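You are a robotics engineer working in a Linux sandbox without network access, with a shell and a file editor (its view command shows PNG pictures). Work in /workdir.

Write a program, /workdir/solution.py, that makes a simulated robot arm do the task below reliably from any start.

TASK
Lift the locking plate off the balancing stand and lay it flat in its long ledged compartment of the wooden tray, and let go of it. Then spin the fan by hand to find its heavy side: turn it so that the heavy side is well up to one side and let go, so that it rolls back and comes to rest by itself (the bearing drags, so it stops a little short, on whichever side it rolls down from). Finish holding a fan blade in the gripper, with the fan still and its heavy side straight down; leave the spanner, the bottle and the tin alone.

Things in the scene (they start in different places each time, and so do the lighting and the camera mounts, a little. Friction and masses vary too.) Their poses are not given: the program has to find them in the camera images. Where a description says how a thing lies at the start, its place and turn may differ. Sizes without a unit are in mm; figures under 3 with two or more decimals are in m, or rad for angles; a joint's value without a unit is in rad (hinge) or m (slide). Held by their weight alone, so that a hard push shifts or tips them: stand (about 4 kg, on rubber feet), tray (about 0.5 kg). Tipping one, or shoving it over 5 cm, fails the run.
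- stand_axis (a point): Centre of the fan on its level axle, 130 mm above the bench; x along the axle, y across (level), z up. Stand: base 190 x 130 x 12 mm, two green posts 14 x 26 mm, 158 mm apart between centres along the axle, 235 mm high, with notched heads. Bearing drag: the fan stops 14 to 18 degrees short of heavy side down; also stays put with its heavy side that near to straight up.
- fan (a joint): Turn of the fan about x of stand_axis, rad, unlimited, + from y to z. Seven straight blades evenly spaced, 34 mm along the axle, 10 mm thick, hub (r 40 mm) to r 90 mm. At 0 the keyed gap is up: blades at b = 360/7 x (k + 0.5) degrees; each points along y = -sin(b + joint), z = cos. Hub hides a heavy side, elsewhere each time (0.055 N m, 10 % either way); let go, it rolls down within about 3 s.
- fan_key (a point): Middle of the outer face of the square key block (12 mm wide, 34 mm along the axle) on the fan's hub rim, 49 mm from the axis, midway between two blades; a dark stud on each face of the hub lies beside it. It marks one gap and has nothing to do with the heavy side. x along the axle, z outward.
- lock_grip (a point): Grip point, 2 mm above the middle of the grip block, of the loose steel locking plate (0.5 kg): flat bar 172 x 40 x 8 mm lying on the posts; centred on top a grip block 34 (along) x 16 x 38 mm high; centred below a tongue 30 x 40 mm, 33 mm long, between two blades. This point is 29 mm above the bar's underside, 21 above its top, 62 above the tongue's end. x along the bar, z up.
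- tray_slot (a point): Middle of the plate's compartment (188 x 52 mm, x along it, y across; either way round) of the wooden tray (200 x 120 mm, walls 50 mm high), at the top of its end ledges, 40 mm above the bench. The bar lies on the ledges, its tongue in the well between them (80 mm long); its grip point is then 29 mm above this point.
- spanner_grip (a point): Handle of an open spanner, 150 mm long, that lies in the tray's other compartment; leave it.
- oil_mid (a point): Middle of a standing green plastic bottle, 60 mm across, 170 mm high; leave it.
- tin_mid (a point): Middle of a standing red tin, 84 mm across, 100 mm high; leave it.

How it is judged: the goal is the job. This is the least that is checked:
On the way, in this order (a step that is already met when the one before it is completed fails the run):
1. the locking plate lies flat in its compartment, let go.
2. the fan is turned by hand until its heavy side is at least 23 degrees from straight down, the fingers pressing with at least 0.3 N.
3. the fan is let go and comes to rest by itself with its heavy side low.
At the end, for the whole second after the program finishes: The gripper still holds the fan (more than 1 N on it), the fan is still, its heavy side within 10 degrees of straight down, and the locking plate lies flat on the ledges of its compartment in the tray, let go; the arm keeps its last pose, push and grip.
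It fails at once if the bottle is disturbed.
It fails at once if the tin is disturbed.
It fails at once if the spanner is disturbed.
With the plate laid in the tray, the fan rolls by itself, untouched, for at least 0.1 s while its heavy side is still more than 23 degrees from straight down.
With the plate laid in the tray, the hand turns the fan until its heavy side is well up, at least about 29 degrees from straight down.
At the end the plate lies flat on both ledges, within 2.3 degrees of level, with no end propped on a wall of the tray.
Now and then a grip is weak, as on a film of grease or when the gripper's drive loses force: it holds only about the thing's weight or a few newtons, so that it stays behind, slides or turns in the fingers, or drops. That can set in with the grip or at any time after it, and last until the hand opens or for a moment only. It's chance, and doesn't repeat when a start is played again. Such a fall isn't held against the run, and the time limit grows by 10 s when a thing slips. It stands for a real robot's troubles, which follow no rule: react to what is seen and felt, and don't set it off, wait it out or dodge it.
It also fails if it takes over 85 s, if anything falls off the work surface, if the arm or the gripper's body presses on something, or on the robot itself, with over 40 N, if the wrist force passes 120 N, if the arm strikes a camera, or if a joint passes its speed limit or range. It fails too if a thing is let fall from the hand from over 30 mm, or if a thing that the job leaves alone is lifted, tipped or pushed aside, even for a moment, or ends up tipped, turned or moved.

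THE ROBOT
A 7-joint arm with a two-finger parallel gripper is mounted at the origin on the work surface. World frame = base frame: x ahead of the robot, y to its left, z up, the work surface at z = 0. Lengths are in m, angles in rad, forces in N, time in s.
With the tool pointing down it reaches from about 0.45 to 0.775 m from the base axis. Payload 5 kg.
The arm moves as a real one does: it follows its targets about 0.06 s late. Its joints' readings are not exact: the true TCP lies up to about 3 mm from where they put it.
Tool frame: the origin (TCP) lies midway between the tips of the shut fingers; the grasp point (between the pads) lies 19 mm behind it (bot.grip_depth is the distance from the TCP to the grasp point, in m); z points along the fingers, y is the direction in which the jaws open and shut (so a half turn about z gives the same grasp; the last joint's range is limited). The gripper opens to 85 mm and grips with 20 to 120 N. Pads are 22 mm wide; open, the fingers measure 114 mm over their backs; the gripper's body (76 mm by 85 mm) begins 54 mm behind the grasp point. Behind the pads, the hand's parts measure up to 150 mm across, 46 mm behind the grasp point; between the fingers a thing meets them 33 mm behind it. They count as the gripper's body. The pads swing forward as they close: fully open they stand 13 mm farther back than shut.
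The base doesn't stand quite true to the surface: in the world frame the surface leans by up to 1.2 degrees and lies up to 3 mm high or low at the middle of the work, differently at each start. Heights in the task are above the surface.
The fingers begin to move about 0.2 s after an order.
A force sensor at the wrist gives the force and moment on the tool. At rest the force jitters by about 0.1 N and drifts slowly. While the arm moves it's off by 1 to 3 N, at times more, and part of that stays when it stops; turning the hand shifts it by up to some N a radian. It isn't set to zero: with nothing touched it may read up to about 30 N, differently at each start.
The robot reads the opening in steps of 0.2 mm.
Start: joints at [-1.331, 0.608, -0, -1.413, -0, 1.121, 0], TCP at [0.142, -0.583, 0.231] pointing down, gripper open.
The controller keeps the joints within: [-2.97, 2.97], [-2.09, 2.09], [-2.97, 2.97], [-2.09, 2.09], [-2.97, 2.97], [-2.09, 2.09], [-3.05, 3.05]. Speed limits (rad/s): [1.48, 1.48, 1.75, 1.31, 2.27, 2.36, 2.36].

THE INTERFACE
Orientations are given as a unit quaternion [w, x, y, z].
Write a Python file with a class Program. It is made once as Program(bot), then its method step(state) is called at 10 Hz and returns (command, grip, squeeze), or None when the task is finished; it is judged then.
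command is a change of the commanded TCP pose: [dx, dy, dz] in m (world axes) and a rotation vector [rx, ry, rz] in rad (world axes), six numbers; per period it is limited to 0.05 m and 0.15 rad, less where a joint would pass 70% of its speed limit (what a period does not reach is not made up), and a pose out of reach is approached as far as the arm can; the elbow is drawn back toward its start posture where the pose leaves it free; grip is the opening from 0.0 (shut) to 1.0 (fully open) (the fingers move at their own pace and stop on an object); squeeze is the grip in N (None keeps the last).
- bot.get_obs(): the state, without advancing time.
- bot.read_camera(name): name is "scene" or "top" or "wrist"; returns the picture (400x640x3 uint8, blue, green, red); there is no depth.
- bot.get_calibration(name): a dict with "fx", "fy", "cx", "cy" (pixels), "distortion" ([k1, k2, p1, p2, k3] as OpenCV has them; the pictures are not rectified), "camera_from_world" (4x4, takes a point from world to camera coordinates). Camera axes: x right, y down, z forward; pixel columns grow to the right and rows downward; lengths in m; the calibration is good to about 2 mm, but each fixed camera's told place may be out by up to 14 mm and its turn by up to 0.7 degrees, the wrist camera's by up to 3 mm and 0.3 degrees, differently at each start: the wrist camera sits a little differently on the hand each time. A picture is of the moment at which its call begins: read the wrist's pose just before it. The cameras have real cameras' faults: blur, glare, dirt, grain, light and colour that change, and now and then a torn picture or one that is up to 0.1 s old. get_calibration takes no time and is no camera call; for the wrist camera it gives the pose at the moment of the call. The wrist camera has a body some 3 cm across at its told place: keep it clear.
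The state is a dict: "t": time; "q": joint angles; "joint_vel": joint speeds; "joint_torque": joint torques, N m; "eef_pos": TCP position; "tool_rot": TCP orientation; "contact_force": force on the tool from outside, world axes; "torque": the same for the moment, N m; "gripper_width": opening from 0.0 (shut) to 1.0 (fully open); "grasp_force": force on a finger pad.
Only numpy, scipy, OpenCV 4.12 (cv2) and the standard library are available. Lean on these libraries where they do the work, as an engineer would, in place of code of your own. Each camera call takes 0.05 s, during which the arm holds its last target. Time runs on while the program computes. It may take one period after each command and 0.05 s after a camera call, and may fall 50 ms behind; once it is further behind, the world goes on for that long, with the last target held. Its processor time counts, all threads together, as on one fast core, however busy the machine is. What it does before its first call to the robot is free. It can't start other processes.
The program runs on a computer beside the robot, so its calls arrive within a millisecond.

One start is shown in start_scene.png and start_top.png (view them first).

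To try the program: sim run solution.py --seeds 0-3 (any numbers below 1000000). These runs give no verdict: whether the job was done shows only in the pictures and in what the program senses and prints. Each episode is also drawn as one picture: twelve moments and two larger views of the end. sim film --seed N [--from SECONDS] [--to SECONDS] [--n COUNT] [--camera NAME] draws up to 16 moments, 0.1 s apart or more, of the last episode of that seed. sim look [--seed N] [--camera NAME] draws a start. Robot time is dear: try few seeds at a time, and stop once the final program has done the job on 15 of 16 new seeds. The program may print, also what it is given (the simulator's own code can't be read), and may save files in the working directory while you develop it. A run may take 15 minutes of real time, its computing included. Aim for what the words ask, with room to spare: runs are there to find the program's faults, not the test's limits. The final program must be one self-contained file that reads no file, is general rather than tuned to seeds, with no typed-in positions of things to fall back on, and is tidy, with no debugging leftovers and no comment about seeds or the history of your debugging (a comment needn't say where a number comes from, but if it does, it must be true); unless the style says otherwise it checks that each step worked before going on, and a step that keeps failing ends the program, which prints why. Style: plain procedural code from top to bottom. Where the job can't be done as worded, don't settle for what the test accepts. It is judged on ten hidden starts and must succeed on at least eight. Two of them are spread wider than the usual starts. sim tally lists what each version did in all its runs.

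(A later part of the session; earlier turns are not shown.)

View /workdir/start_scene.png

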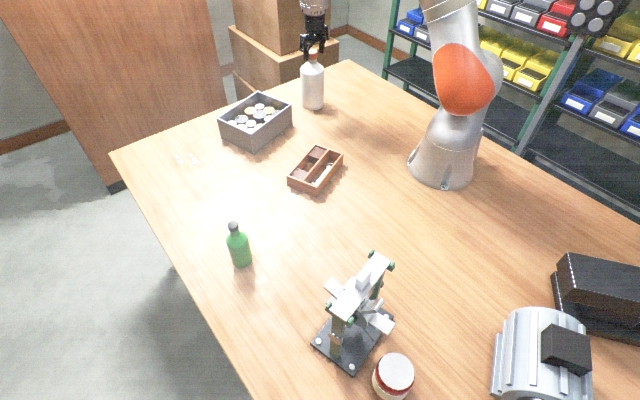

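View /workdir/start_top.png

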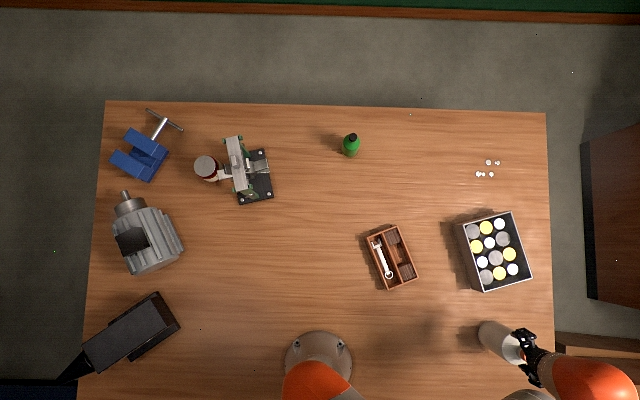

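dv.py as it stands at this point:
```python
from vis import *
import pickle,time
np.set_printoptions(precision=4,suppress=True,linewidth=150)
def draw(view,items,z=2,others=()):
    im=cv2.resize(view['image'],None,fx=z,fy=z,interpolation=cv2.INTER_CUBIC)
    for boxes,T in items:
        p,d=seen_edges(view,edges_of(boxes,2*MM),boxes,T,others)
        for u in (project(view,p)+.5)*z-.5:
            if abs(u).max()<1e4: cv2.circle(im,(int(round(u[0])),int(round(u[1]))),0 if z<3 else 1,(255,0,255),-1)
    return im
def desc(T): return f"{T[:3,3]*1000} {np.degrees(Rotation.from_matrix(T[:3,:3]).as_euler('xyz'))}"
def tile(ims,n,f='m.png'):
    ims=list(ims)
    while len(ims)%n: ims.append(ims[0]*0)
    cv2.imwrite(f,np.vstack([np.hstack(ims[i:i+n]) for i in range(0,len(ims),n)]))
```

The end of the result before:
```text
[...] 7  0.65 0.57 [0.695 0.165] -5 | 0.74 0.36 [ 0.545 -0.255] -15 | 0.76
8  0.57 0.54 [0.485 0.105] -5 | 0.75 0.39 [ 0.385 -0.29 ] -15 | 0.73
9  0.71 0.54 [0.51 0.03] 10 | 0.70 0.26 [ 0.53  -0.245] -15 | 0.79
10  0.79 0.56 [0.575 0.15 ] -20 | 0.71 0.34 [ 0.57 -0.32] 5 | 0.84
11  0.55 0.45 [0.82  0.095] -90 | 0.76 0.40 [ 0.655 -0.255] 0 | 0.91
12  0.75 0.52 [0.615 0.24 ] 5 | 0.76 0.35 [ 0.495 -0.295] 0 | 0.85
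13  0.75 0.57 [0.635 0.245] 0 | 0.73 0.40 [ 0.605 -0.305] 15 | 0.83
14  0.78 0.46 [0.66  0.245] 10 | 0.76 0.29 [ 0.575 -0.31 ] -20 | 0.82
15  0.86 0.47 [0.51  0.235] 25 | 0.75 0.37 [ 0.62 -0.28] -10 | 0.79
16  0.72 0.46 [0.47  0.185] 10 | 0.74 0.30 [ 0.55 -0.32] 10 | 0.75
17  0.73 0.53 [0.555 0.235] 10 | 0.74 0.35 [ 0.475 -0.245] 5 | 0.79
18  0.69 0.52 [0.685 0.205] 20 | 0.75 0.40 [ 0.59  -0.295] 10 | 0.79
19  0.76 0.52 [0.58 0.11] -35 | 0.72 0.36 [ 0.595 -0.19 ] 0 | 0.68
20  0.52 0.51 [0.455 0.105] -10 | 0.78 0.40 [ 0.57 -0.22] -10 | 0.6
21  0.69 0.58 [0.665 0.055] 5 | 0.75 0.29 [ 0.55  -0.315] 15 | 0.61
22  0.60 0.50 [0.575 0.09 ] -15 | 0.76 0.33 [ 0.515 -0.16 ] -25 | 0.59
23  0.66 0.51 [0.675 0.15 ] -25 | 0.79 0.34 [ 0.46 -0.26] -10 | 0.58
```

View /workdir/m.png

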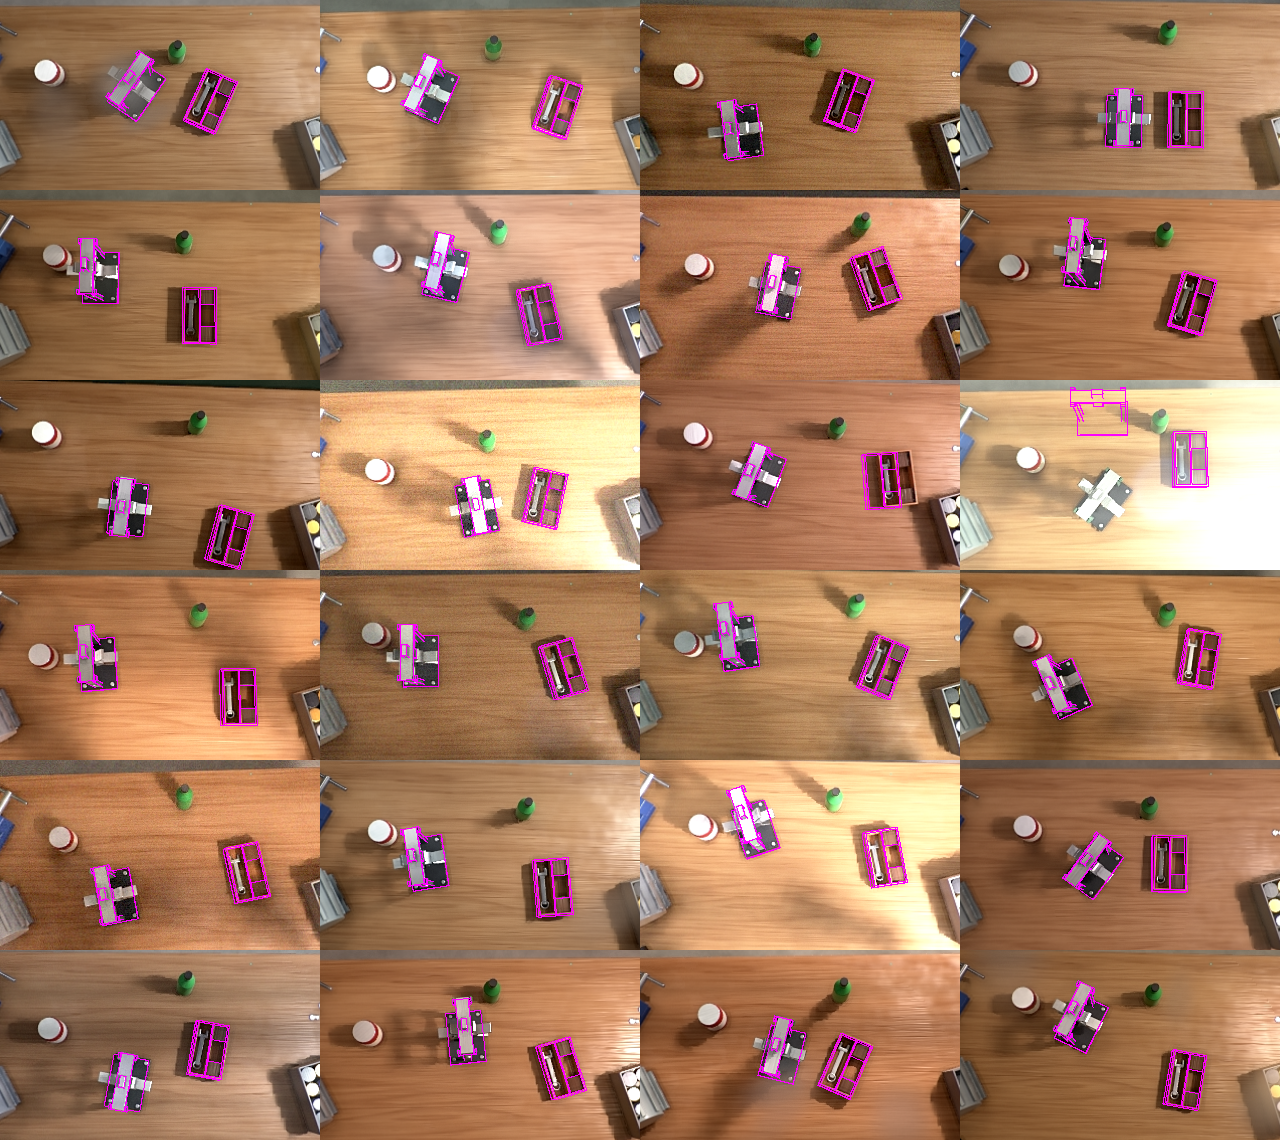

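```bash
cd /workdir; cat > t2.py <<'E'
from dv import *
L=pickle.load(open('d/ex1.pkl','rb'))
V=[make_view(l[1],l[3],0.8) for l in L[3:]]
LOCKED=STAND+moved(PLATE_ON_STAND,PLATE)
eS=edges_of(LOCKED,5*MM);eT=edges_of(TRAY,5*MM)
s,S=search(V[3],eS,LOCKED,frame((.64,.09,.13),(0,0,-.6)),grid(.04,.04,.002),np.radians(np.arange(-8,9,2)),1);print(s,desc(S))
s,T=search(V[0],eT,TRAY,frame((.58,-.2,.04),(0,0,-.43)),grid(.08,.08,.002),np.radians(np.arange(-8,9,2)),1);print(s,desc(T))
sp=np.array([.05,.05,.01,.02,.02,.2])
t=time.time();S,q=refine(V,eS,LOCKED,S,sp);print(q,desc(S),time.time()-t)
T,q=refine(V,eT,TRAY,T,sp);print(q,desc(T))
for v in V:
    a,q=refine([v],eS,LOCKED,S,sp) if v is not V[1] else (S,0);b,r=refine([v],eT,TRAY,T,sp);print(round(q,2),desc(np.linalg.inv(S)@a),'   ',round(r,2),desc(np.linalg.inv(T)@b))
best=[]
for a in np.radians(np.arange(-25,26,1)):
    F=S@frame(turn=(a,0,0));e=edges_of(BLADES,4*MM,HUB)
    best.append((sum(support(v,*seen_edges(v,e,BLADES+HUB,F,moved(S,LOCKED)),np.zeros((1,3)))[0] for v in V[2:]),a))
print(np.array(best)[:,0]);a=max(best)[1];print(np.degrees(a))
it=[(LOCKED+moved(frame(turn=(a,0,0)),BLADES),S),(TRAY,T)]
D=[draw(v,it,3) for v in V]
tile([D[6][0:780,390:1380],D[1][60:840,540:1530],D[2][0:780,0:990],D[4][60:840,300:1290]],2)
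E
OPENBLAS_NUM_THREADS=1 python3 t2.py
```

View /workdir/m.png

```text
0.45504022 [628.  92. 130.] [  0.       0.     -34.3775]
0.6228878 [ 576. -204.   40.] [  0.       0.     -24.6372]
0.5853496851176666 [629.4447  92.8575 131.747 ] [  0.7491   0.4835 -33.5889] 0.1419675350189209
0.5651290977661735 [ 577.0986 -205.0037   35.9413] [ -0.1427   0.0542 -25.1954]
0.74 [-0.449   0.3838  2.2345] [-0.1126  0.05    0.2389]     0.65 [-1.2101  0.7313  2.9729] [ 0.233   0.106  -0.1311]
0 [ 0. -0.  0.] [0. 0. 0.]     0.54 [-1.2182 -0.0747  2.5267] [ 0.4111  0.145  -0.1216]
0.58 [-0.1532 -0.1061  0.6019] [-0.0584 -0.27   -0.0279]     0.82 [-0.5569 -0.0591 -0.2276] [-0.1766  0.1306 -0.1715]
0.62 [ 0.2697 -0.0657  1.0279] [-0.0132  0.1213 -0.0039]     0.5 [ 0.0704  0.9756 -0.4314] [0.3683 0.0741 0.0523]
0.55 [ 0.2135 -0.5524  0.4144] [0.0432 0.0679 0.2714]     0.53 [ 0.0805  0.1342 -0.3159] [0.4909 0.0353 0.1285]
0.69 [ 0.3733 -0.0357 -0.1272] [-0.1463 -0.3217  0.0855]     0.57 [ 0.6346  0.1405 -0.7821] [ 0.1097 -0.7026  0.4269]
0.6 [-0.1135  0.2312 -1.0107] [ 0.1609 -0.0144  0.1086]     0.75 [-1.3323 -0.9934 -0.8826] [-0.0632  0.0327 -0.3593]
0.59 [ 0.0808 -0.1777  1.2044] [-0.2544 -0.2285  0.588 ]     0.56 [ 0.8194  0.0523 -0.1596] [ 0.1377 -0.0747  0.0837]
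[0.7835 0.8425 0.8947 0.933  0.9512 0.9985 1.0149 1.0582 1.1384 1.3169 1.4549 1.5397 1.8919 2.0831 2.0586 2.1521 2.3935 2.6696 2.9387 3.0755 2.7509
 2.3833 2.1614 2.1278 1.9994 1.8584 1.6709 1.4729 1.2972 1.2255 1.1229 0.9742 0.9206 0.9039 0.9711 0.9557 0.8793 0.8208 0.8155 0.7819 0.7636 0.7455
 0.7475 0.7501 0.748  0.773  0.7865 0.8187 0.8111 0.7831 0.8106]
-6.000000000000001
```

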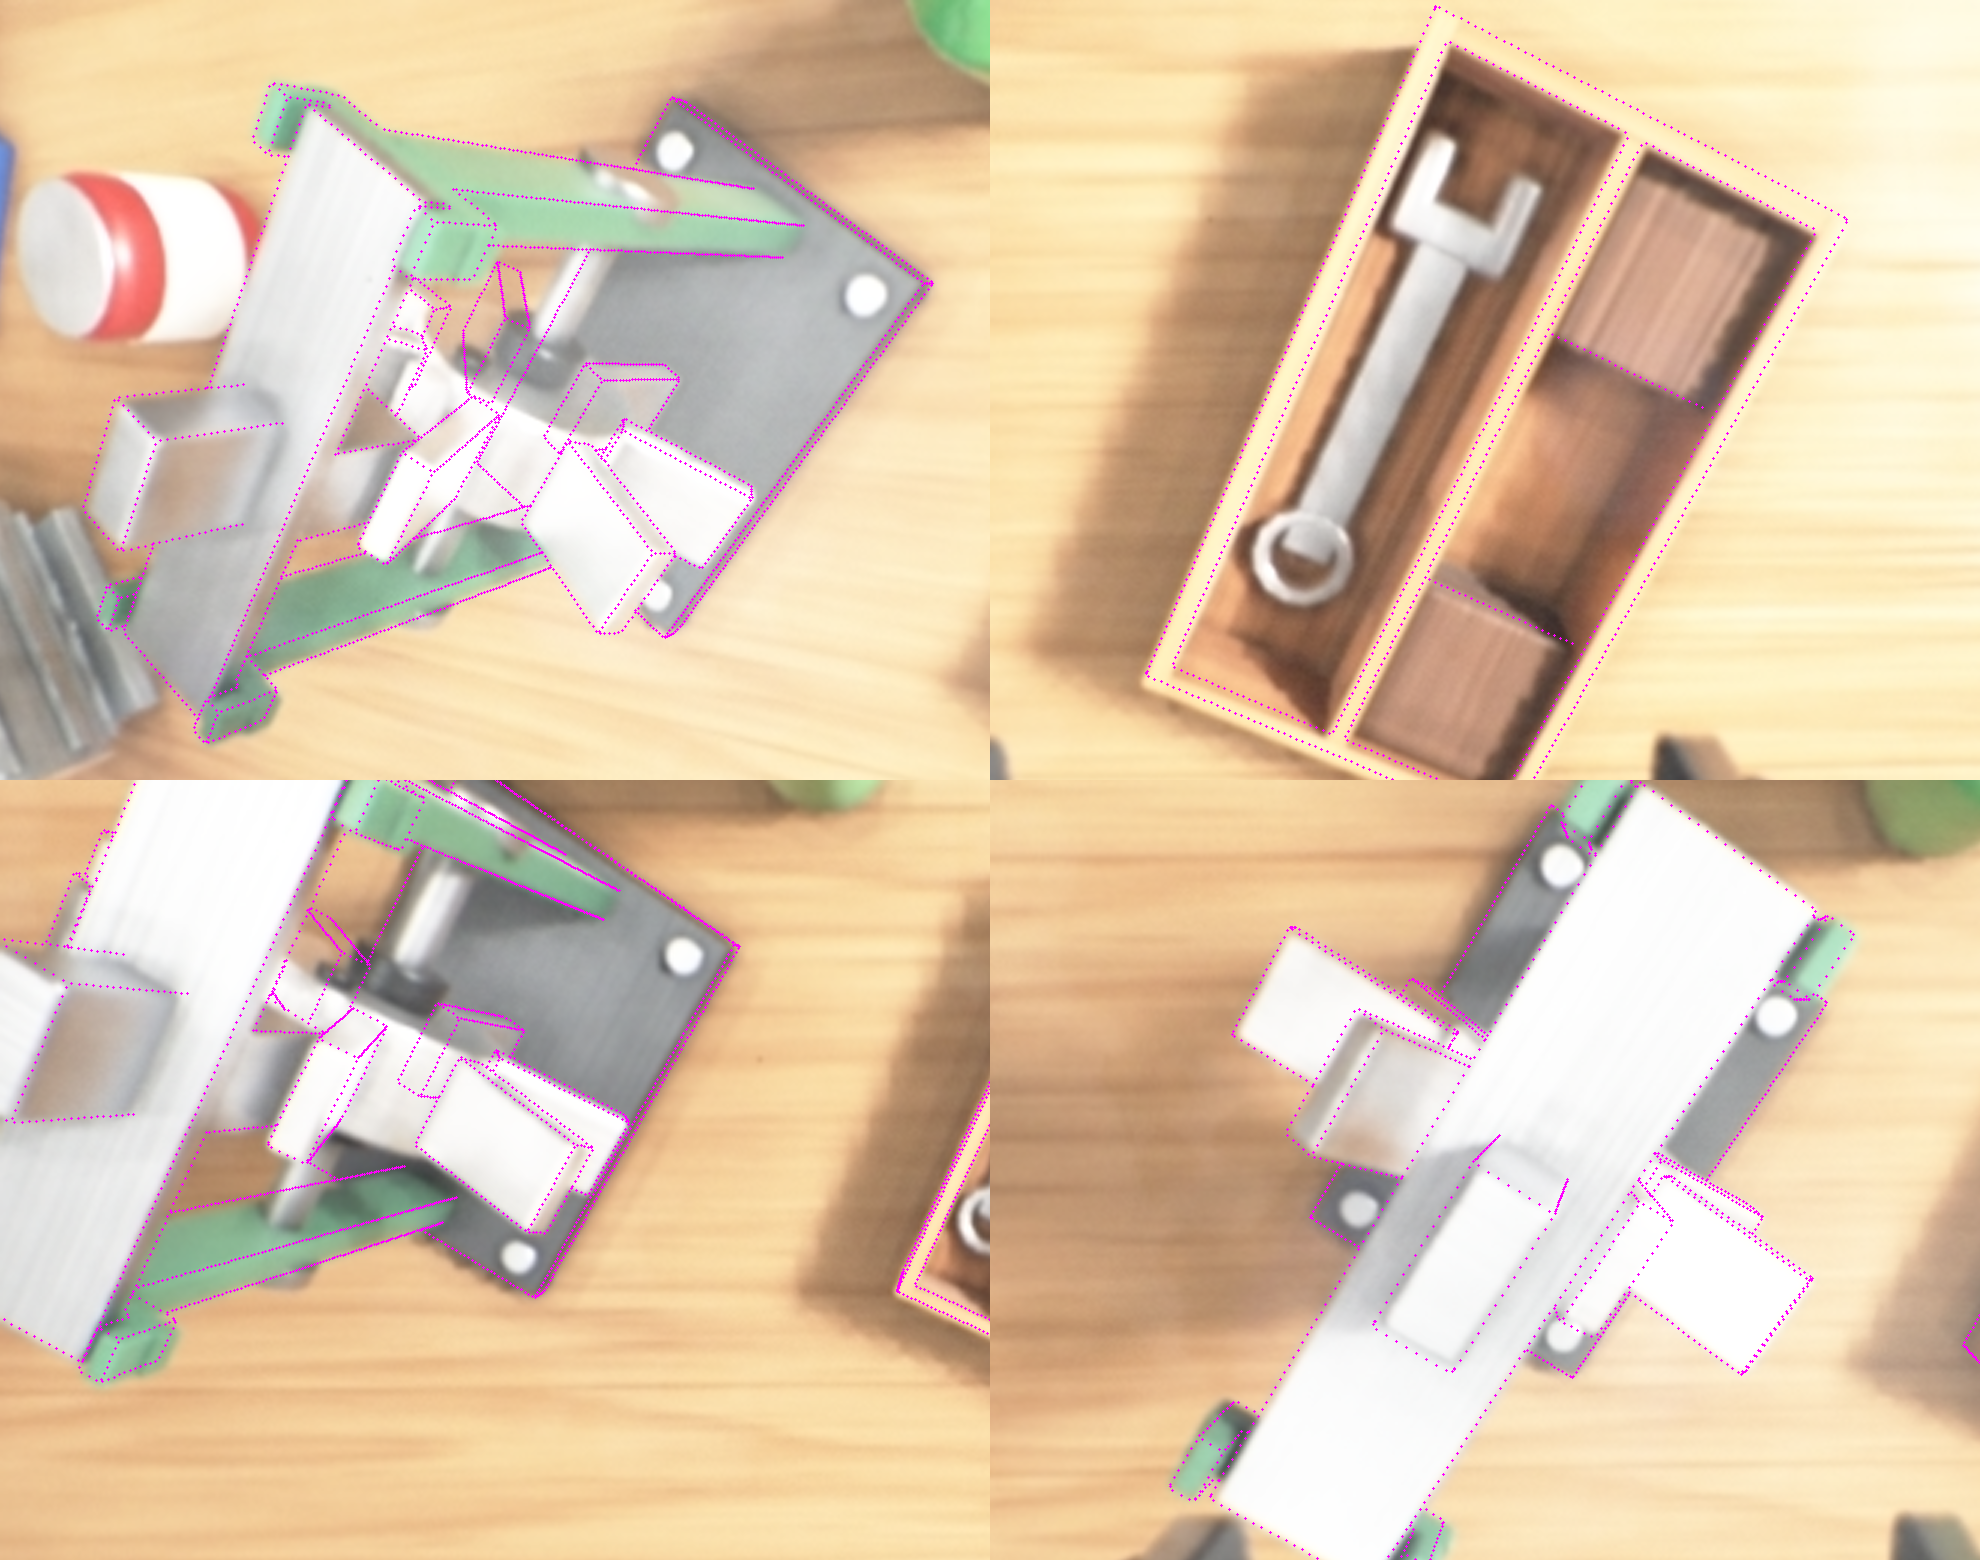

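```bash
cd /workdir; cat > solution.py <<'E'
"""Lay the locking plate in its tray, spin the fan, and hold it heavy side down.

Things are modelled as boxes and found by matching the boxes' edges to the pictures: roughly
with the top camera, then exactly with the wrist camera. Poses are 4x4 matrices. Functions
that take robot time are generators that yield one command per period; do_job() is the task.
"""
from types import SimpleNamespace

import cv2
import numpy as np
from scipy.spatial.transform import Rotation

cv2.setNumThreads(1)

MM = 1e-3
DEG = np.pi / 180
PERIOD = 0.1
FULL_OPENING = 85 * MM
TRAVEL_HEIGHT = 0.335       # TCP height at which the hand, and a plate in it, clear everything
GRIP_RAISE = 3 * MM         # the plate is held this far above its grip point, to clear the tray
BLADE_PITCH = 360 / 7 * DEG
BLADE_GRIP_RADIUS = 79 * MM
BLADE_OPENING = 34 * MM
BLADE_STANDOFF = 45 * MM
SPIN = 70 * DEG             # leaves the heavy side 52 to 88 degrees up
STOP_SHORT = 16 * DEG       # how far short of straight down the bearing stops the heavy side


class Failed(Exception):
    """A step that could not be made to work."""


# ---------------------------------------------------------------- geometry

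def frame(pos=(0, 0, 0), turn=(0, 0, 0)):
    pose = np.eye(4)
    pose[:3, :3] = Rotation.from_rotvec(turn).as_matrix()
    pose[:3, 3] = pos
    return pose


def apply(pose, points):
    return points @ pose[:3, :3].T + pose[:3, 3]


def difference(a, b):
    """Shift and rotation vector, in world axes, that take pose a to pose b."""
    return np.r_[b[:3, 3] - a[:3, 3], Rotation.from_matrix(b[:3, :3] @ a[:3, :3].T).as_rotvec()]


def displaced(pose, change):
    result = frame(turn=change[3:]) @ pose
    result[:3, 3] = pose[:3, 3] + change[:3]
    return result


def offset(a, b):
    """Shift and rotation vector of pose b in the axes of pose a."""
    return difference(np.eye(4), np.linalg.inv(a) @ b)


def facing_out(pose):
    """The pose, or the same half turned about its z, whichever has x pointing away from the robot."""
    return pose if pose[:2, 0] @ pose[:2, 3] > 0 else pose @ frame(turn=(0, 0, np.pi))


def level(pose, height):
    """The pose stood upright at the given height."""
    return frame((*pose[:2, 3], height), (0, 0, np.arctan2(pose[1, 0], pose[0, 0])))


def box(centre, size, roll=0.0):
    """A box as (pose, half sizes), from figures in mm; roll turns it about the model's x axis."""
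    return frame(turn=(roll, 0, 0)) @ frame(np.multiply(centre, MM)), np.multiply(size, MM / 2)


def placed(pose, boxes):
    return [(pose @ at, half) for at, half in boxes]


def inside(boxes, points):
    return np.any([np.all(np.abs(apply(np.linalg.inv(at), points)) < half, axis=1)
                   for at, half in boxes], axis=0)


def hidden(boxes, eye, points):
    """Which of the points a box hides from the eye."""
    result = np.zeros(len(points), bool)
    for at, half in boxes:
        into_box = np.linalg.inv(at)
        start = apply(into_box, points).T
        ray = apply(into_box, eye)[:, None] - start + 1e-12
        size = half[:, None] - 0.2 * MM
        a, b = (-size - start) / ray, (size - start) / ray
        enter, leave = np.minimum(a, b).max(0), np.maximum(a, b).min(0)
        result |= (enter < leave) & (leave > 0) & (enter < 1)
    return result


def make_model(boxes, spacing, plain=()):
    """Points and directions along the outer edges of the boxes; plain boxes only hide edges."""
    solid = [*boxes, *plain]
    points, directions = [], []
    for at, half in boxes:
        for axis in range(3):
            along, u, v = np.roll(np.eye(3), -axis, axis=0)
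            count = max(1, round(2 * half[axis] / spacing))
            line = np.outer((2 * np.arange(count) + 1) / count - 1, along * half)
            corners = [u + v, u - v, v - u, -u - v]
            for corner in corners:
                edge = line + corner * half
                filled = np.sum([inside(solid, apply(at, edge + 0.3 * MM * c)) for c in corners], axis=0)
                points += list(apply(at, edge[filled == 1]))
                directions += [at[:3, axis]] * int(np.sum(filled == 1))
    return SimpleNamespace(boxes=solid, points=np.array(points), directions=np.array(directions))


# Origins: lock_grip for the plate, stand_axis for the stand and the fan, tray_slot for the tray.
PLATE_BOXES = [box((0, 0, -25), (172, 40, 8)), box((0, 0, -2), (34, 16, 38)),
               box((0, 0, -45.5), (30, 40, 33))]
STAND_BOXES = [box((0, 0, -124), (190, 130, 12))] + [
    part for x in (-79, 79) for part in (
        box((x, 0, -6.5), (14, 26, 223)), box((x, 0, 100), (14, 56, 10)),
        box((x, -25, 111), (14, 6, 12)), box((x, 25, 111), (14, 6, 12)))]
BLADE_BOXES = [box((0, 0, 64), (34, 10, 52), k * BLADE_PITCH) for k in range(7)]
HUB_BOXES = [box((0, 0, 0), (34, 40, 69), k * 60 * DEG) for k in range(3)]
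TRAY_BOXES = [box((0, -29, -15), (200, 6, 50)), box((0, 28.5, -15), (200, 5, 50)),
              box((0, 85, -15), (200, 6, 50)), box((0, 28, -37), (200, 120, 6)),
              box((-97, 28, -15), (6, 120, 50)), box((97, 28, -15), (6, 120, 50)),
              box((-67, 0, -20), (54, 52, 40)), box((67, 0, -20), (54, 52, 40))]
PLATE_ON_STAND = frame((0, 0, 134 * MM))
PLATE_IN_TRAY = frame((0, 0, 29 * MM))
TRAY_REVERSED = frame((0, 56 * MM, 0), (0, 0, np.pi))
POINT_DOWN = frame(turn=(np.pi, 0, 0))

PLATE = make_model(PLATE_BOXES, 4 * MM)
STAND = make_model(STAND_BOXES, 6 * MM)
LOCKED_STAND = make_model(STAND_BOXES + placed(PLATE_ON_STAND, PLATE_BOXES), 8 * MM)
FAN = make_model(BLADE_BOXES, 4 * MM, HUB_BOXES)
TRAY = make_model(TRAY_BOXES, 7 * MM)


def outline(boxes, heights):
    """A sparse model with only the level edges at the given heights (mm), for distant views."""
    model = make_model(boxes, 14 * MM)
    keep = np.abs(model.directions[:, 2]) < 0.5
    keep &= np.abs(model.points[:, 2:] / MM - heights).min(1) < 1
    return SimpleNamespace(boxes=boxes, points=model.points[keep], directions=model.directions[keep])


STAND_OUTLINE = outline(LOCKED_STAND.boxes, [-118, 113, 151])
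TRAY_OUTLINE = outline(TRAY_BOXES, [10])


def finger_boxes(opening):
    """The fingers in the tool frame, generously, as things that block the wrist camera's view."""
    half = opening / MM / 2
    return [part for side in (-1, 1) for part in (
        box((0, side * (half + 7), -24), (26, 18, 52)), box((0, side * (half + 22), -70), (44, 52, 60)))]


# ---------------------------------------------------------------- vision

def make_view(calibration, image, blur=0.8, screens=()):
    """A rectified picture with its projection and its field of edge directions (as double angles)."""
    lens = np.array([[calibration["fx"], 0, calibration["cx"]],
                     [0, calibration["fy"], calibration["cy"]], [0, 0, 1]])
    image = cv2.undistort(image, lens, np.asarray(calibration["distortion"]))
    smooth = cv2.GaussianBlur(image.astype(np.float32), (0, 0), blur)
    gx, gy = cv2.Sobel(smooth, -1, 1, 0, scale=1 / 8), cv2.Sobel(smooth, -1, 0, 1, scale=1 / 8)
    xx, yy, xy = (cv2.transform(g, np.full((1, 3), 1 / 3)) for g in (gx * gx, gy * gy, gx * gy))
    energy = xx + yy
    scale = cv2.GaussianBlur(energy, (0, 0), 1.0) + 4 * np.median(energy[::4, ::4]) + 9
    extrinsics = np.asarray(calibration["camera_from_world"])
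    return SimpleNamespace(image=smooth, field=cv2.merge([(xx - yy) / scale, 2 * xy / scale]),
                           projection=lens @ extrinsics[:3], eye=np.linalg.inv(extrinsics)[:3, 3],
                           screens=list(screens))


def take_view(arm, camera="wrist", frames=3):
    """Look with the arm at rest; the median of several frames removes grain and torn pictures."""
    calibration = arm.bot.get_calibration(camera)
    images = [arm.bot.read_camera(camera) for _ in range(frames)]
    a, b, c = (images * 3)[:3]
    median = np.maximum(np.minimum(a, b), np.minimum(np.maximum(a, b), c))
    if camera != "wrist":
        return make_view(calibration, median, blur=0.6)
    return make_view(calibration, median, screens=placed(tool_pose(arm), finger_boxes(jaw_width(arm))))


def project(view, points):
    rays = apply(view.projection, points)
    return rays[:, :2] / np.maximum(rays[:, 2:], 1e-3)


def sample(image, pixels):
    return cv2.remap(image, pixels.astype(np.float32), None, cv2.INTER_LINEAR)


def visible_edges(view, model, pose, others=()):
    """The model's edge points in sight: in the world, in pixels, and their normals in the picture."""
    points = apply(pose, model.points)
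    pixels = project(view, points)
    keep = np.all((pixels > 8) & (pixels < np.subtract(view.image.shape[1::-1], 8)), axis=1)
    keep[keep] = ~hidden([*placed(pose, model.boxes), *view.screens, *others], view.eye, points[keep])
    along = project(view, points + MM * model.directions @ pose[:3, :3].T)[keep] - pixels[keep]
    normals = along[:, ::-1] * (1, -1) / (np.linalg.norm(along, axis=1, keepdims=True) + 1e-9)
    return points[keep], pixels[keep], normals


def edge_support(view, model, pose, shifts=np.zeros((1, 3)), others=(), field=None):
    """For each shift of the pose, how well the picture's edges follow the model's, up to about 1."""
    points, _, normals = visible_edges(view, model, pose, others)
    if len(points) < 10:
        return np.zeros(len(shifts))
    wanted = np.c_[normals[:, 0] ** 2 - normals[:, 1] ** 2, 2 * normals[:, 0] * normals[:, 1]]
    u, v, w = (np.add.outer(a, b, dtype=np.float32) for a, b in
               zip(view.projection[:, :3] @ shifts.T, apply(view.projection, points).T))
    found = cv2.remap(view.field if field is None else field, u / w, v / w, cv2.INTER_LINEAR)
    return found.reshape(len(shifts), -1) @ wanted.ravel().astype(np.float32) / len(points)


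def search(view, model, pose, span, step, turns, others=()):
    """Try level shifts up to span and turns about the vertical; return the best (support, pose)."""
    steps = np.arange(-span, span + step / 2, step)
    shifts = np.stack(np.meshgrid(steps, steps, [0.0]), axis=-1).reshape(-1, 3)
    field = cv2.GaussianBlur(view.field, (0, 0), 0.8)
    found = []
    for turn in turns:
        turned = displaced(pose, (0, 0, 0, 0, 0, turn))
        support = edge_support(view, model, turned, shifts, others, field)
        found.append((support.max(), frame(shifts[support.argmax()]) @ turned))
    return max(found, key=lambda entry: entry[0])


def nearest_edges(view, pixels, normals, reach):
    """Distance in pixels along each normal to the likeliest edge, and its weight from 0 to 1."""
    steps = np.arange(-8, 8.1, 0.5)
    lines = pixels[:, None] + steps[:, None] * normals[:, None]
    sideways = normals[:, None, ::-1] * (1, -1)
    colours = np.mean([sample(view.image, lines + k * sideways) for k in (-1.5, 0, 1.5)], axis=0)
    slope = np.linalg.norm(np.gradient(colours, axis=1), axis=2)
    left, mid, right = slope[:, :-2], slope[:, 1:-1], slope[:, 2:]
    merit = (mid > left) * (mid >= right) * mid ** 2 / (mid ** 2 + 27)
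    merit = merit * np.exp(-0.5 * (steps[1:-1] / reach) ** 2)
    best = np.arange(len(pixels)), merit.argmax(1)
    subpixel = 0.25 * (left - right)[best] / np.minimum((left - 2 * mid + right)[best], -1e-6)
    return steps[1:-1][best[1]] + np.clip(subpixel, -0.5, 0.5), merit[best]


def refine(views, model, pose, spread, others=()):
    """Fit the pose to the views' edges; return it and the share of edge points that agree.

    spread is how far the starting pose may be out: along its x, y, z in mm, about them in degrees.
    """
    prior = np.diag(9 / (np.multiply(spread, [MM] * 3 + [DEG] * 3)) ** 2)
    total = np.zeros(6)
    for reach in (5, 4, 3, 2, 1.5, 1.5):
        rows = []
        for view in views:
            points, pixels, normals = visible_edges(view, model, pose, others)
            if len(points) < 10:
                continue
            axes = pose[:3, :3].T
            motions = [*axes, *(np.cross(axis, points - pose[:3, 3]) for axis in axes)]
            slopes = [np.sum((project(view, points + 1e-4 * m) - pixels) * normals, 1) / 1e-4 for m in motions]
            rows.append(np.column_stack([*slopes, *nearest_edges(view, pixels, normals, reach)]))
        if not rows:
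            return pose, 0.0
        rows = np.vstack(rows)
        jacobian, gaps, weights = rows[:, :6], rows[:, 6], rows[:, 7]
        change = np.zeros(6)
        for _ in range(4):
            weighted = jacobian.T * weights / (1 + ((gaps - jacobian @ change) / (0.4 * reach)) ** 2)
            change = np.linalg.solve(weighted @ jacobian + prior, weighted @ gaps - prior @ total)
        total += change
        pose = pose @ frame(change[:3], change[3:])
    return pose, np.mean((weights > 0.3) & (np.abs(gaps - jacobian @ change) < 1.2))


def rough_places(view, model, height):
    """Likely poses of a thing anywhere within the arm's reach, best first."""
    found = [search(view, model, frame((x, y, height)), 0.1, 5 * MM, np.arange(-90, 90, 5) * DEG)
             for x in (0.45, 0.65) for y in (-0.4, -0.2, 0, 0.2, 0.4)]
    places = []
    for _, pose in sorted(found, key=lambda entry: -entry[0]):
        in_reach = 0.38 < np.linalg.norm(pose[:2, 3]) < 0.8
        if in_reach and all(np.linalg.norm(difference(pose, other)[:2]) > 0.08 for other in places):
            places.append(pose)
    return places


def greyness(view, tray):
    """Blue-to-red ratio of the greyest strip along the compartment: high where the spanner lies."""
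    x, y = np.meshgrid(np.linspace(-45, 45, 19), np.linspace(-20, 20, 21))
    points = np.c_[x.ravel(), y.ravel(), np.full(x.size, -28)] * MM
    colours = sample(view.image, project(view, apply(tray, points)).reshape(*x.shape, 2))
    return np.median(colours[..., 0] / (colours[..., 2] + 1), axis=1).max()


def blade_support(view, stand, angles):
    others = placed(stand, STAND_BOXES)
    return np.array([edge_support(view, FAN, stand @ frame(turn=(angle, 0, 0)), others=others)[0]
                     for angle in angles])


def wrap_blade(angle):
    return (angle + BLADE_PITCH / 2) % BLADE_PITCH - BLADE_PITCH / 2


def blade_angle(views, stand):
    """Angle of the uppermost blade from the vertical, and how far the match stands out."""
    angles = np.linspace(0, BLADE_PITCH, 34, endpoint=False)
    support = np.mean([blade_support(view, stand, angles) for view in views], axis=0)
    start = stand @ frame(turn=(angles[support.argmax()], 0, 0))
    fan, _ = refine(views, FAN, start, (1, 1, 1, 10, 0.1, 0.1), placed(stand, STAND_BOXES))
    return wrap_blade(offset(stand, fan)[3]), support.max() - np.median(support)


# ---------------------------------------------------------------- motion

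def tool_pose(arm):
    pose = frame(arm.state["eef_pos"])
    pose[:3, :3] = Rotation.from_quat(np.roll(arm.state["tool_rot"], -1)).as_matrix()
    return pose


def jaw_width(arm):
    return arm.state["gripper_width"] * FULL_OPENING


def command(arm, pose):
    """Spend one period moving the commanded pose to the given one."""
    change, arm.target = difference(arm.target, pose), pose
    yield change, arm.opening / FULL_OPENING, arm.squeeze


def wait(arm, seconds):
    for _ in range(round(seconds / PERIOD)):
        yield from command(arm, arm.target)


def eased(seconds):
    """Fractions of a way, one per period, with a smooth start and stop."""
    count = int(np.ceil(seconds / PERIOD))
    return (1 - np.cos(np.pi * np.arange(1, count + 1) / count)) / 2


def glide(arm, pose, speed=0.35):
    start = arm.target
    change = difference(start, pose)
    distance, angle = np.linalg.norm(change[:3]), np.linalg.norm(change[3:])
    for part in eased(max(1.57 * distance / speed, 1.57 * angle / 1.1, 2 * np.sqrt(distance), 0.2)):
        yield from command(arm, displaced(start, part * change))


def move(arm, pose, speed=0.35):
    """Go to a pose in free space, stop there, and make up for what the controller cut short."""
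    for _ in range(3):
        yield from glide(arm, pose, speed)
        yield from wait(arm, 0.2)
        for _ in range(5):
            if np.abs(arm.state["joint_vel"]).max() > 0.02:
                yield from wait(arm, PERIOD)
        error = difference(tool_pose(arm), pose)
        if np.linalg.norm(error[:3]) < MM and np.linalg.norm(error[3:]) < 0.5 * DEG:
            return
        arm.target = tool_pose(arm)
    if np.linalg.norm(error[:3]) > 4 * MM:
        raise Failed(f"the arm cannot reach {np.round(pose[:3, 3], 3)}")


def advance(arm, pose, speed, limit=10.0):
    """Go straight to a pose unless something pushes back with over limit N; say if it arrived."""
    start, free = arm.target, arm.state["contact_force"]
    change = difference(start, pose)
    count = int(np.ceil(np.linalg.norm(change[:3]) / speed / PERIOD))
    for part in [*np.linspace(0, 1, count + 1)[1:], 1, 1]:
        yield from command(arm, displaced(start, part * change))
        if np.linalg.norm(arm.state["contact_force"] - free) > limit:
            yield from command(arm, tool_pose(arm))
            return False
    return True


def set_jaws(arm, opening, squeeze=None):
    """Order an opening and wait until the fingers have stopped."""
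    arm.opening, arm.squeeze = opening, squeeze or arm.squeeze
    yield from wait(arm, 0.3)
    for _ in range(20):
        before = jaw_width(arm)
        yield from wait(arm, PERIOD)
        if abs(jaw_width(arm) - before) < 0.3 * MM:
            break


def rise(arm):
    """Go straight up to travelling height."""
    yield from glide(arm, frame((0, 0, max(TRAVEL_HEIGHT - arm.target[2, 3], 0))) @ arm.target)


def reach_margin(pose):
    """How comfortably the arm takes a tool pose with its elbow up, in m; below 0 it should not try."""
    upper, fore = 0.42, 0.40
    wrist = pose[:3, 3] - 0.30 * pose[:3, 2] - (0, 0, 0.36)
    span, out = np.linalg.norm(wrist), np.linalg.norm(wrist[:2])
    droop = np.arccos(np.clip((span ** 2 + fore ** 2 - upper ** 2) / (2 * span * fore), -1, 1))
    slope = np.arctan2(wrist[2], out) - droop
    bend = np.arccos(np.r_[np.cos(slope) * wrist[:2] / out, np.sin(slope)] @ pose[:3, 2])
    return min(0.805 - span, span - 0.43, 0.2 * (bend - 0.3), 0.2 * (2.0 - bend))


def look_from(arm, thing, back, aside, height):
    """Take a wrist view from above a thing, drawn in toward the robot if that is too far out."""
    pose = facing_out(level(thing, height)) @ frame((-back, aside, 0)) @ POINT_DOWN
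    while reach_margin(pose) < 0 and np.linalg.norm(pose[:2, 3]) > 0.6:
        pose[:2, 3] *= 0.99
    yield from move(arm, pose)
    return take_view(arm)


# ---------------------------------------------------------------- finding the tray and the stand

def survey(arm, name, places, model, back, height):
    """Visit the likely places until two wrist views confirm the thing; return its pose and the views."""
    for place in places[:3]:
        views = [(yield from look_from(arm, place, back, -0.05, height))]
        _, pose = search(views[0], model, place, 0.075, 2.5 * MM, np.arange(-9, 10, 3) * DEG)
        pose, agreement = refine(views, model, pose, (20, 20, 4, 1, 1, 10))
        print(name, 'first', agreement)
        if agreement < 0.35:
            continue
        views.append((yield from look_from(arm, pose, back, 0.05, height)))
        pose, agreement = refine(views, model, level(pose, pose[2, 3]), (20, 20, 10, 1, 1, 10))
        print(name, 'second', agreement, difference(np.eye(4), pose).round(4))
        if agreement > 0.4:
            return pose, views
    raise Failed(f"the {name} was not found")


def find_tray(arm, places):
    tray, views = yield from survey(arm, "tray", places, TRAY, 0.0, TRAVEL_HEIGHT)
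    ways = [tray, tray @ TRAY_REVERSED]
    print('grey', [[greyness(view, way) for view in views] for way in ways])
    tray = min(ways, key=lambda way: sum(greyness(view, way) for view in views))
    return refine(views, TRAY, tray, (5, 5, 3, 0.5, 0.5, 2))[0]


def find_stand(arm, places):
    """Return the poses of the stand and of the plate on it."""
    stand, views = yield from survey(arm, "stand", places, LOCKED_STAND, 0.04, TRAVEL_HEIGHT + 0.03)
    stand = facing_out(stand)
    plate, _ = refine(views, PLATE, stand @ PLATE_ON_STAND, (5, 5, 1, 0.2, 0.2, 3), placed(stand, STAND_BOXES))
    print('plate', _, offset(stand, plate).round(4))
    return stand, plate


# ---------------------------------------------------------------- the plate

def holds_plate(arm):
    return 12 * MM < jaw_width(arm) < 20 * MM


def plate_in_hand(arm, view, expected):
    """The plate's pose in the tool frame, as the wrist camera sees it."""
    tool = tool_pose(arm)
    plate, agreement = refine([view], PLATE, tool @ expected, (5, 5, 3, 0.5, 2, 1))
    print('in hand', arm.state['t'], agreement, offset(tool @ expected, plate).round(4))
    return np.linalg.inv(tool) @ plate


def stow_plate(arm, plate, tray):
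    grip = frame((0, 0, GRIP_RAISE - arm.bot.grip_depth)) @ POINT_DOWN
    arm.opening = 50 * MM
    yield from move(arm, frame((0, 0, 0.05)) @ plate @ grip)
    yield from advance(arm, plate @ grip, 0.08)
    yield from set_jaws(arm, 0.0, 80)
    yield from glide(arm, frame((0, 0, 0.015)) @ arm.target)
    yield from move(arm, frame((0, 0, TRAVEL_HEIGHT - arm.target[2, 3])) @ arm.target)
    held = plate_in_hand(arm, take_view(arm), np.linalg.inv(grip))
    goal = facing_out(tray @ PLATE_IN_TRAY)
    down = goal @ np.linalg.inv(held)
    yield from glide(arm, frame((0, 0, TRAVEL_HEIGHT - down[2, 3])) @ down)
    yield from move(arm, frame((0, 0, 0.055)) @ down)
    view = take_view(arm)
    held = plate_in_hand(arm, view, np.linalg.inv(grip))
    t2, q = refine([view], TRAY, tray, (5, 5, 2, 0.3, 0.3, 2), placed(tool_pose(arm) @ held, PLATE_BOXES))
    print('tray again', q, offset(tray, t2).round(4))
    down = goal @ np.linalg.inv(held)
    yield from advance(arm, frame((0, 0, 0.018)) @ down, 0.08)
    a = yield from advance(arm, frame((0, 0, -0.008)) @ down, 0.02, 5)
    print('touch', a, offset(down, tool_pose(arm)).round(4))
    yield from set_jaws(arm, 45 * MM)
    yield from move(arm, frame((0, 0, 0.1)) @ arm.target)
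    view = take_view(arm)
    p, q = refine([view], PLATE, goal, (8, 8, 3, 1, 2, 3), placed(tray, TRAY_BOXES))
    t2, q2 = refine([view], TRAY, tray, (5, 5, 2, 0.3, 0.3, 2), placed(p, PLATE_BOXES))
    print('laid', q, q2, offset(t2 @ PLATE_IN_TRAY, p).round(4))
    yield from rise(arm)


# ---------------------------------------------------------------- the fan

def blade_pose(arm, stand, angle, lean, standoff=0.0):
    """Tool pose astride the blade at an angle; lean tips the hand along the axle, away from the robot."""
    return (stand @ frame(turn=(angle, 0, 0)) @ frame((0, 0, BLADE_GRIP_RADIUS + standoff), (0, lean, 0))
            @ frame((0, 0, -arm.bot.grip_depth)) @ POINT_DOWN)


def plan_turn(arm, stand, blade, turns):
    """Choose a blade, one of the turns and a lean: (start angle, end angle, lean), upright and in reach."""
    plans = []
    for start in blade + BLADE_PITCH * np.arange(-1, 2):
        for turn in turns:
            for lean in np.array([-24, -16, -8, 0, 8, 16]) * DEG:
                margin = min(reach_margin(blade_pose(arm, stand, angle, lean, standoff))
                             for angle in np.linspace(start, start + turn, 5) for standoff in (0, BLADE_STANDOFF))
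                tilt = max(abs(start), abs(start + turn))
                if tilt < 62 * DEG:
                    plans.append((tilt + 0.5 * abs(lean) + 40 * max(0.01 - margin, 0), start, start + turn, lean))
    return min(plans)[1:]


def measure_fan(arm, stand):
    views = []
    for aside in (-0.04, 0.04):
        views.append((yield from look_from(arm, stand, 0.03, aside, TRAVEL_HEIGHT - 0.03)))
        print('fan', np.degrees(blade_angle(views[-1:], stand)[0]), blade_angle(views[-1:], stand)[1])
    s2, q = refine(views, STAND, stand, (5, 5, 3, 0.5, 0.5, 2))
    print('stand again', q, offset(stand, s2).round(4))
    return s2, blade_angle(views, s2)[0]


def turn_fan(arm, stand, start, end, lean):
    """Grip the blade at the start angle and carry it to the end angle, giving way to side forces."""
    arm.opening = BLADE_OPENING
    yield from move(arm, blade_pose(arm, stand, start, lean, BLADE_STANDOFF))
    if not (yield from advance(arm, blade_pose(arm, stand, start, lean), 0.07)):
        return False
    free = arm.state["contact_force"]
    yield from set_jaws(arm, 0.0, 20)
    print('blade', jaw_width(arm), arm.state['grasp_force'])
    give, peak = np.zeros(3), 0
    for part in [*eased(0.5 + abs(end - start) / 0.55), 1, 1, 1]:
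        force = arm.state["contact_force"] - free
        size = np.linalg.norm(force)
        peak = max(peak, size)
        give += force / (size + 1e-6) * np.clip(0.06 * (size - 4), 0, 0.7) * MM
        yield from command(arm, frame(give) @ blade_pose(arm, stand, start + part * (end - start), lean))
    print('turned', np.degrees([start, end, lean]).round(1), 'peak', peak, give.round(4), np.degrees(blade_angle([take_view(arm)], stand)[0]))
    return True


def spin_fan(arm, stand, blade, turns):
    start, end, lean = plan_turn(arm, stand, blade, turns)
    yield from turn_fan(arm, stand, start, end, lean)
    arm.opening = BLADE_OPENING
    yield from wait(arm, 0.2)
    yield from glide(arm, blade_pose(arm, stand, end, lean, BLADE_STANDOFF))
    yield from wait(arm, 0.1)
    t0 = arm.state['t']
    while arm.state['t'] < t0 + 3.5:
        t = arm.bot.get_obs()['t']
        a, q = blade_angle([take_view(arm, frames=1)], stand)
        print('roll', round(t, 2), np.degrees(a).round(1), round(q, 2))
        yield from wait(arm, PERIOD)
    yield from glide(arm, blade_pose(arm, stand, end, lean, 0.09))
    return np.sign(end - start)


def do_job(arm):
    overhead = take_view(arm, "top")
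    yield from rise(arm)
    tray = yield from find_tray(arm, rough_places(overhead, TRAY_OUTLINE, 0.04))
    stand, plate = yield from find_stand(arm, rough_places(overhead, STAND_OUTLINE, 0.13))
    yield from stow_plate(arm, plate, tray)
    stand, blade = yield from measure_fan(arm, stand)
    side = yield from spin_fan(arm, stand, blade, (SPIN, -SPIN))
    stand, blade = yield from measure_fan(arm, stand)
    side = yield from spin_fan(arm, stand, blade, (-side * SPIN,))
    stand, blade = yield from measure_fan(arm, stand)
    yield from turn_fan(arm, stand, *plan_turn(arm, stand, blade, (-side * STOP_SHORT,)))


class Program:
    def __init__(self, bot):
        self.arm = SimpleNamespace(bot=bot, state=bot.get_obs(), opening=FULL_OPENING, squeeze=20)
        self.arm.target = tool_pose(self.arm)
        self.job = do_job(self.arm)

    def step(self, state):
        self.arm.state = state
        try:
            return next(self.job, None)
        except Failed as reason:
            print(f"Stopped: {reason}")
            return None
E
cat > tail.py <<'E'

import pickle as _pk, time as _tm, traceback as _tb
np.set_printoptions(precision=4,suppress=True,linewidth=160)
class _Bot:
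    def __init__(s,b): s.b=b; s.grip_depth=b.grip_depth; s.pics=[]; s.cal=None
    def get_obs(s): return s.b.get_obs()
    def get_calibration(s,n): s.cal=s.b.get_calibration(n); return s.cal
    def read_camera(s,n):
        o=s.b.get_obs(); im=s.b.read_camera(n); s.pics.append((n,s.cal,o,im)); return im
_P=Program
class Program(_P):
    def __init__(s,bot):
        s.rec=_Bot(bot); s.states=[]; s.key=str(_tm.time_ns()); print('KEY',s.key); super().__init__(s.rec)
        s.f=open(f'd/run_{s.key}.pkl','wb')
    def step(s,st):
        try: r=super().step(st)
        except Exception: print(_tb.format_exc()); r=None
        _pk.dump((st,r,s.rec.pics),s.f); s.f.flush(); s.rec.pics=[]
        return r
E
cat > go.sh <<'E'
#!/bin/bash
# usage: go.sh seeds [extra-tail]
cat solution.py $2 tail.py > dev.py
sim run dev.py --seeds $1 > out.txt 2>&1
awk '/^seed .*\(/{s=$2; gsub(":","",s)} /KEY/{print "mv d/run_"$2".pkl d/run_s"s".pkl"}' out.txt | sh
grep -v KEY out.txt
E
chmod +x go.sh; ./go.sh 1
```

```text
seed 1: ran (19.09 s, 1.49 s of it while the program computed)
  peaks (forces smoothed over 0.04 s; joint_speed as a share of its limit): {'wrist_N': 2.82, 'joint_speed': 0.54}
  printed:
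    tray first 0.6783625730994152
    tray second 0.6464646464646465 [ 0.5562 -0.2977  0.0378 -0.0038  0.0024 -0.3859]
    grey [[np.float32(0.6018622), np.float32(0.6258751)], [np.float32(1.053479), np.float32(1.0552881)]]
    stand first 0.3805970149253731
    stand second 0.38545454545454544 [ 0.6311  0.1924  0.126  -0.005  -0.0004 -0.4218]
    stand first 0.4152046783625731
    stand second 0.2518518518518518 [ 0.6065 -0.2767  0.1328  0.0017 -0.0006 -0.387 ]
    stand first 0.04938271604938271
    Stopped: the stand was not found
seed 1 drawn, picture: /workdir/pics/film_26_1.png
1 run
```

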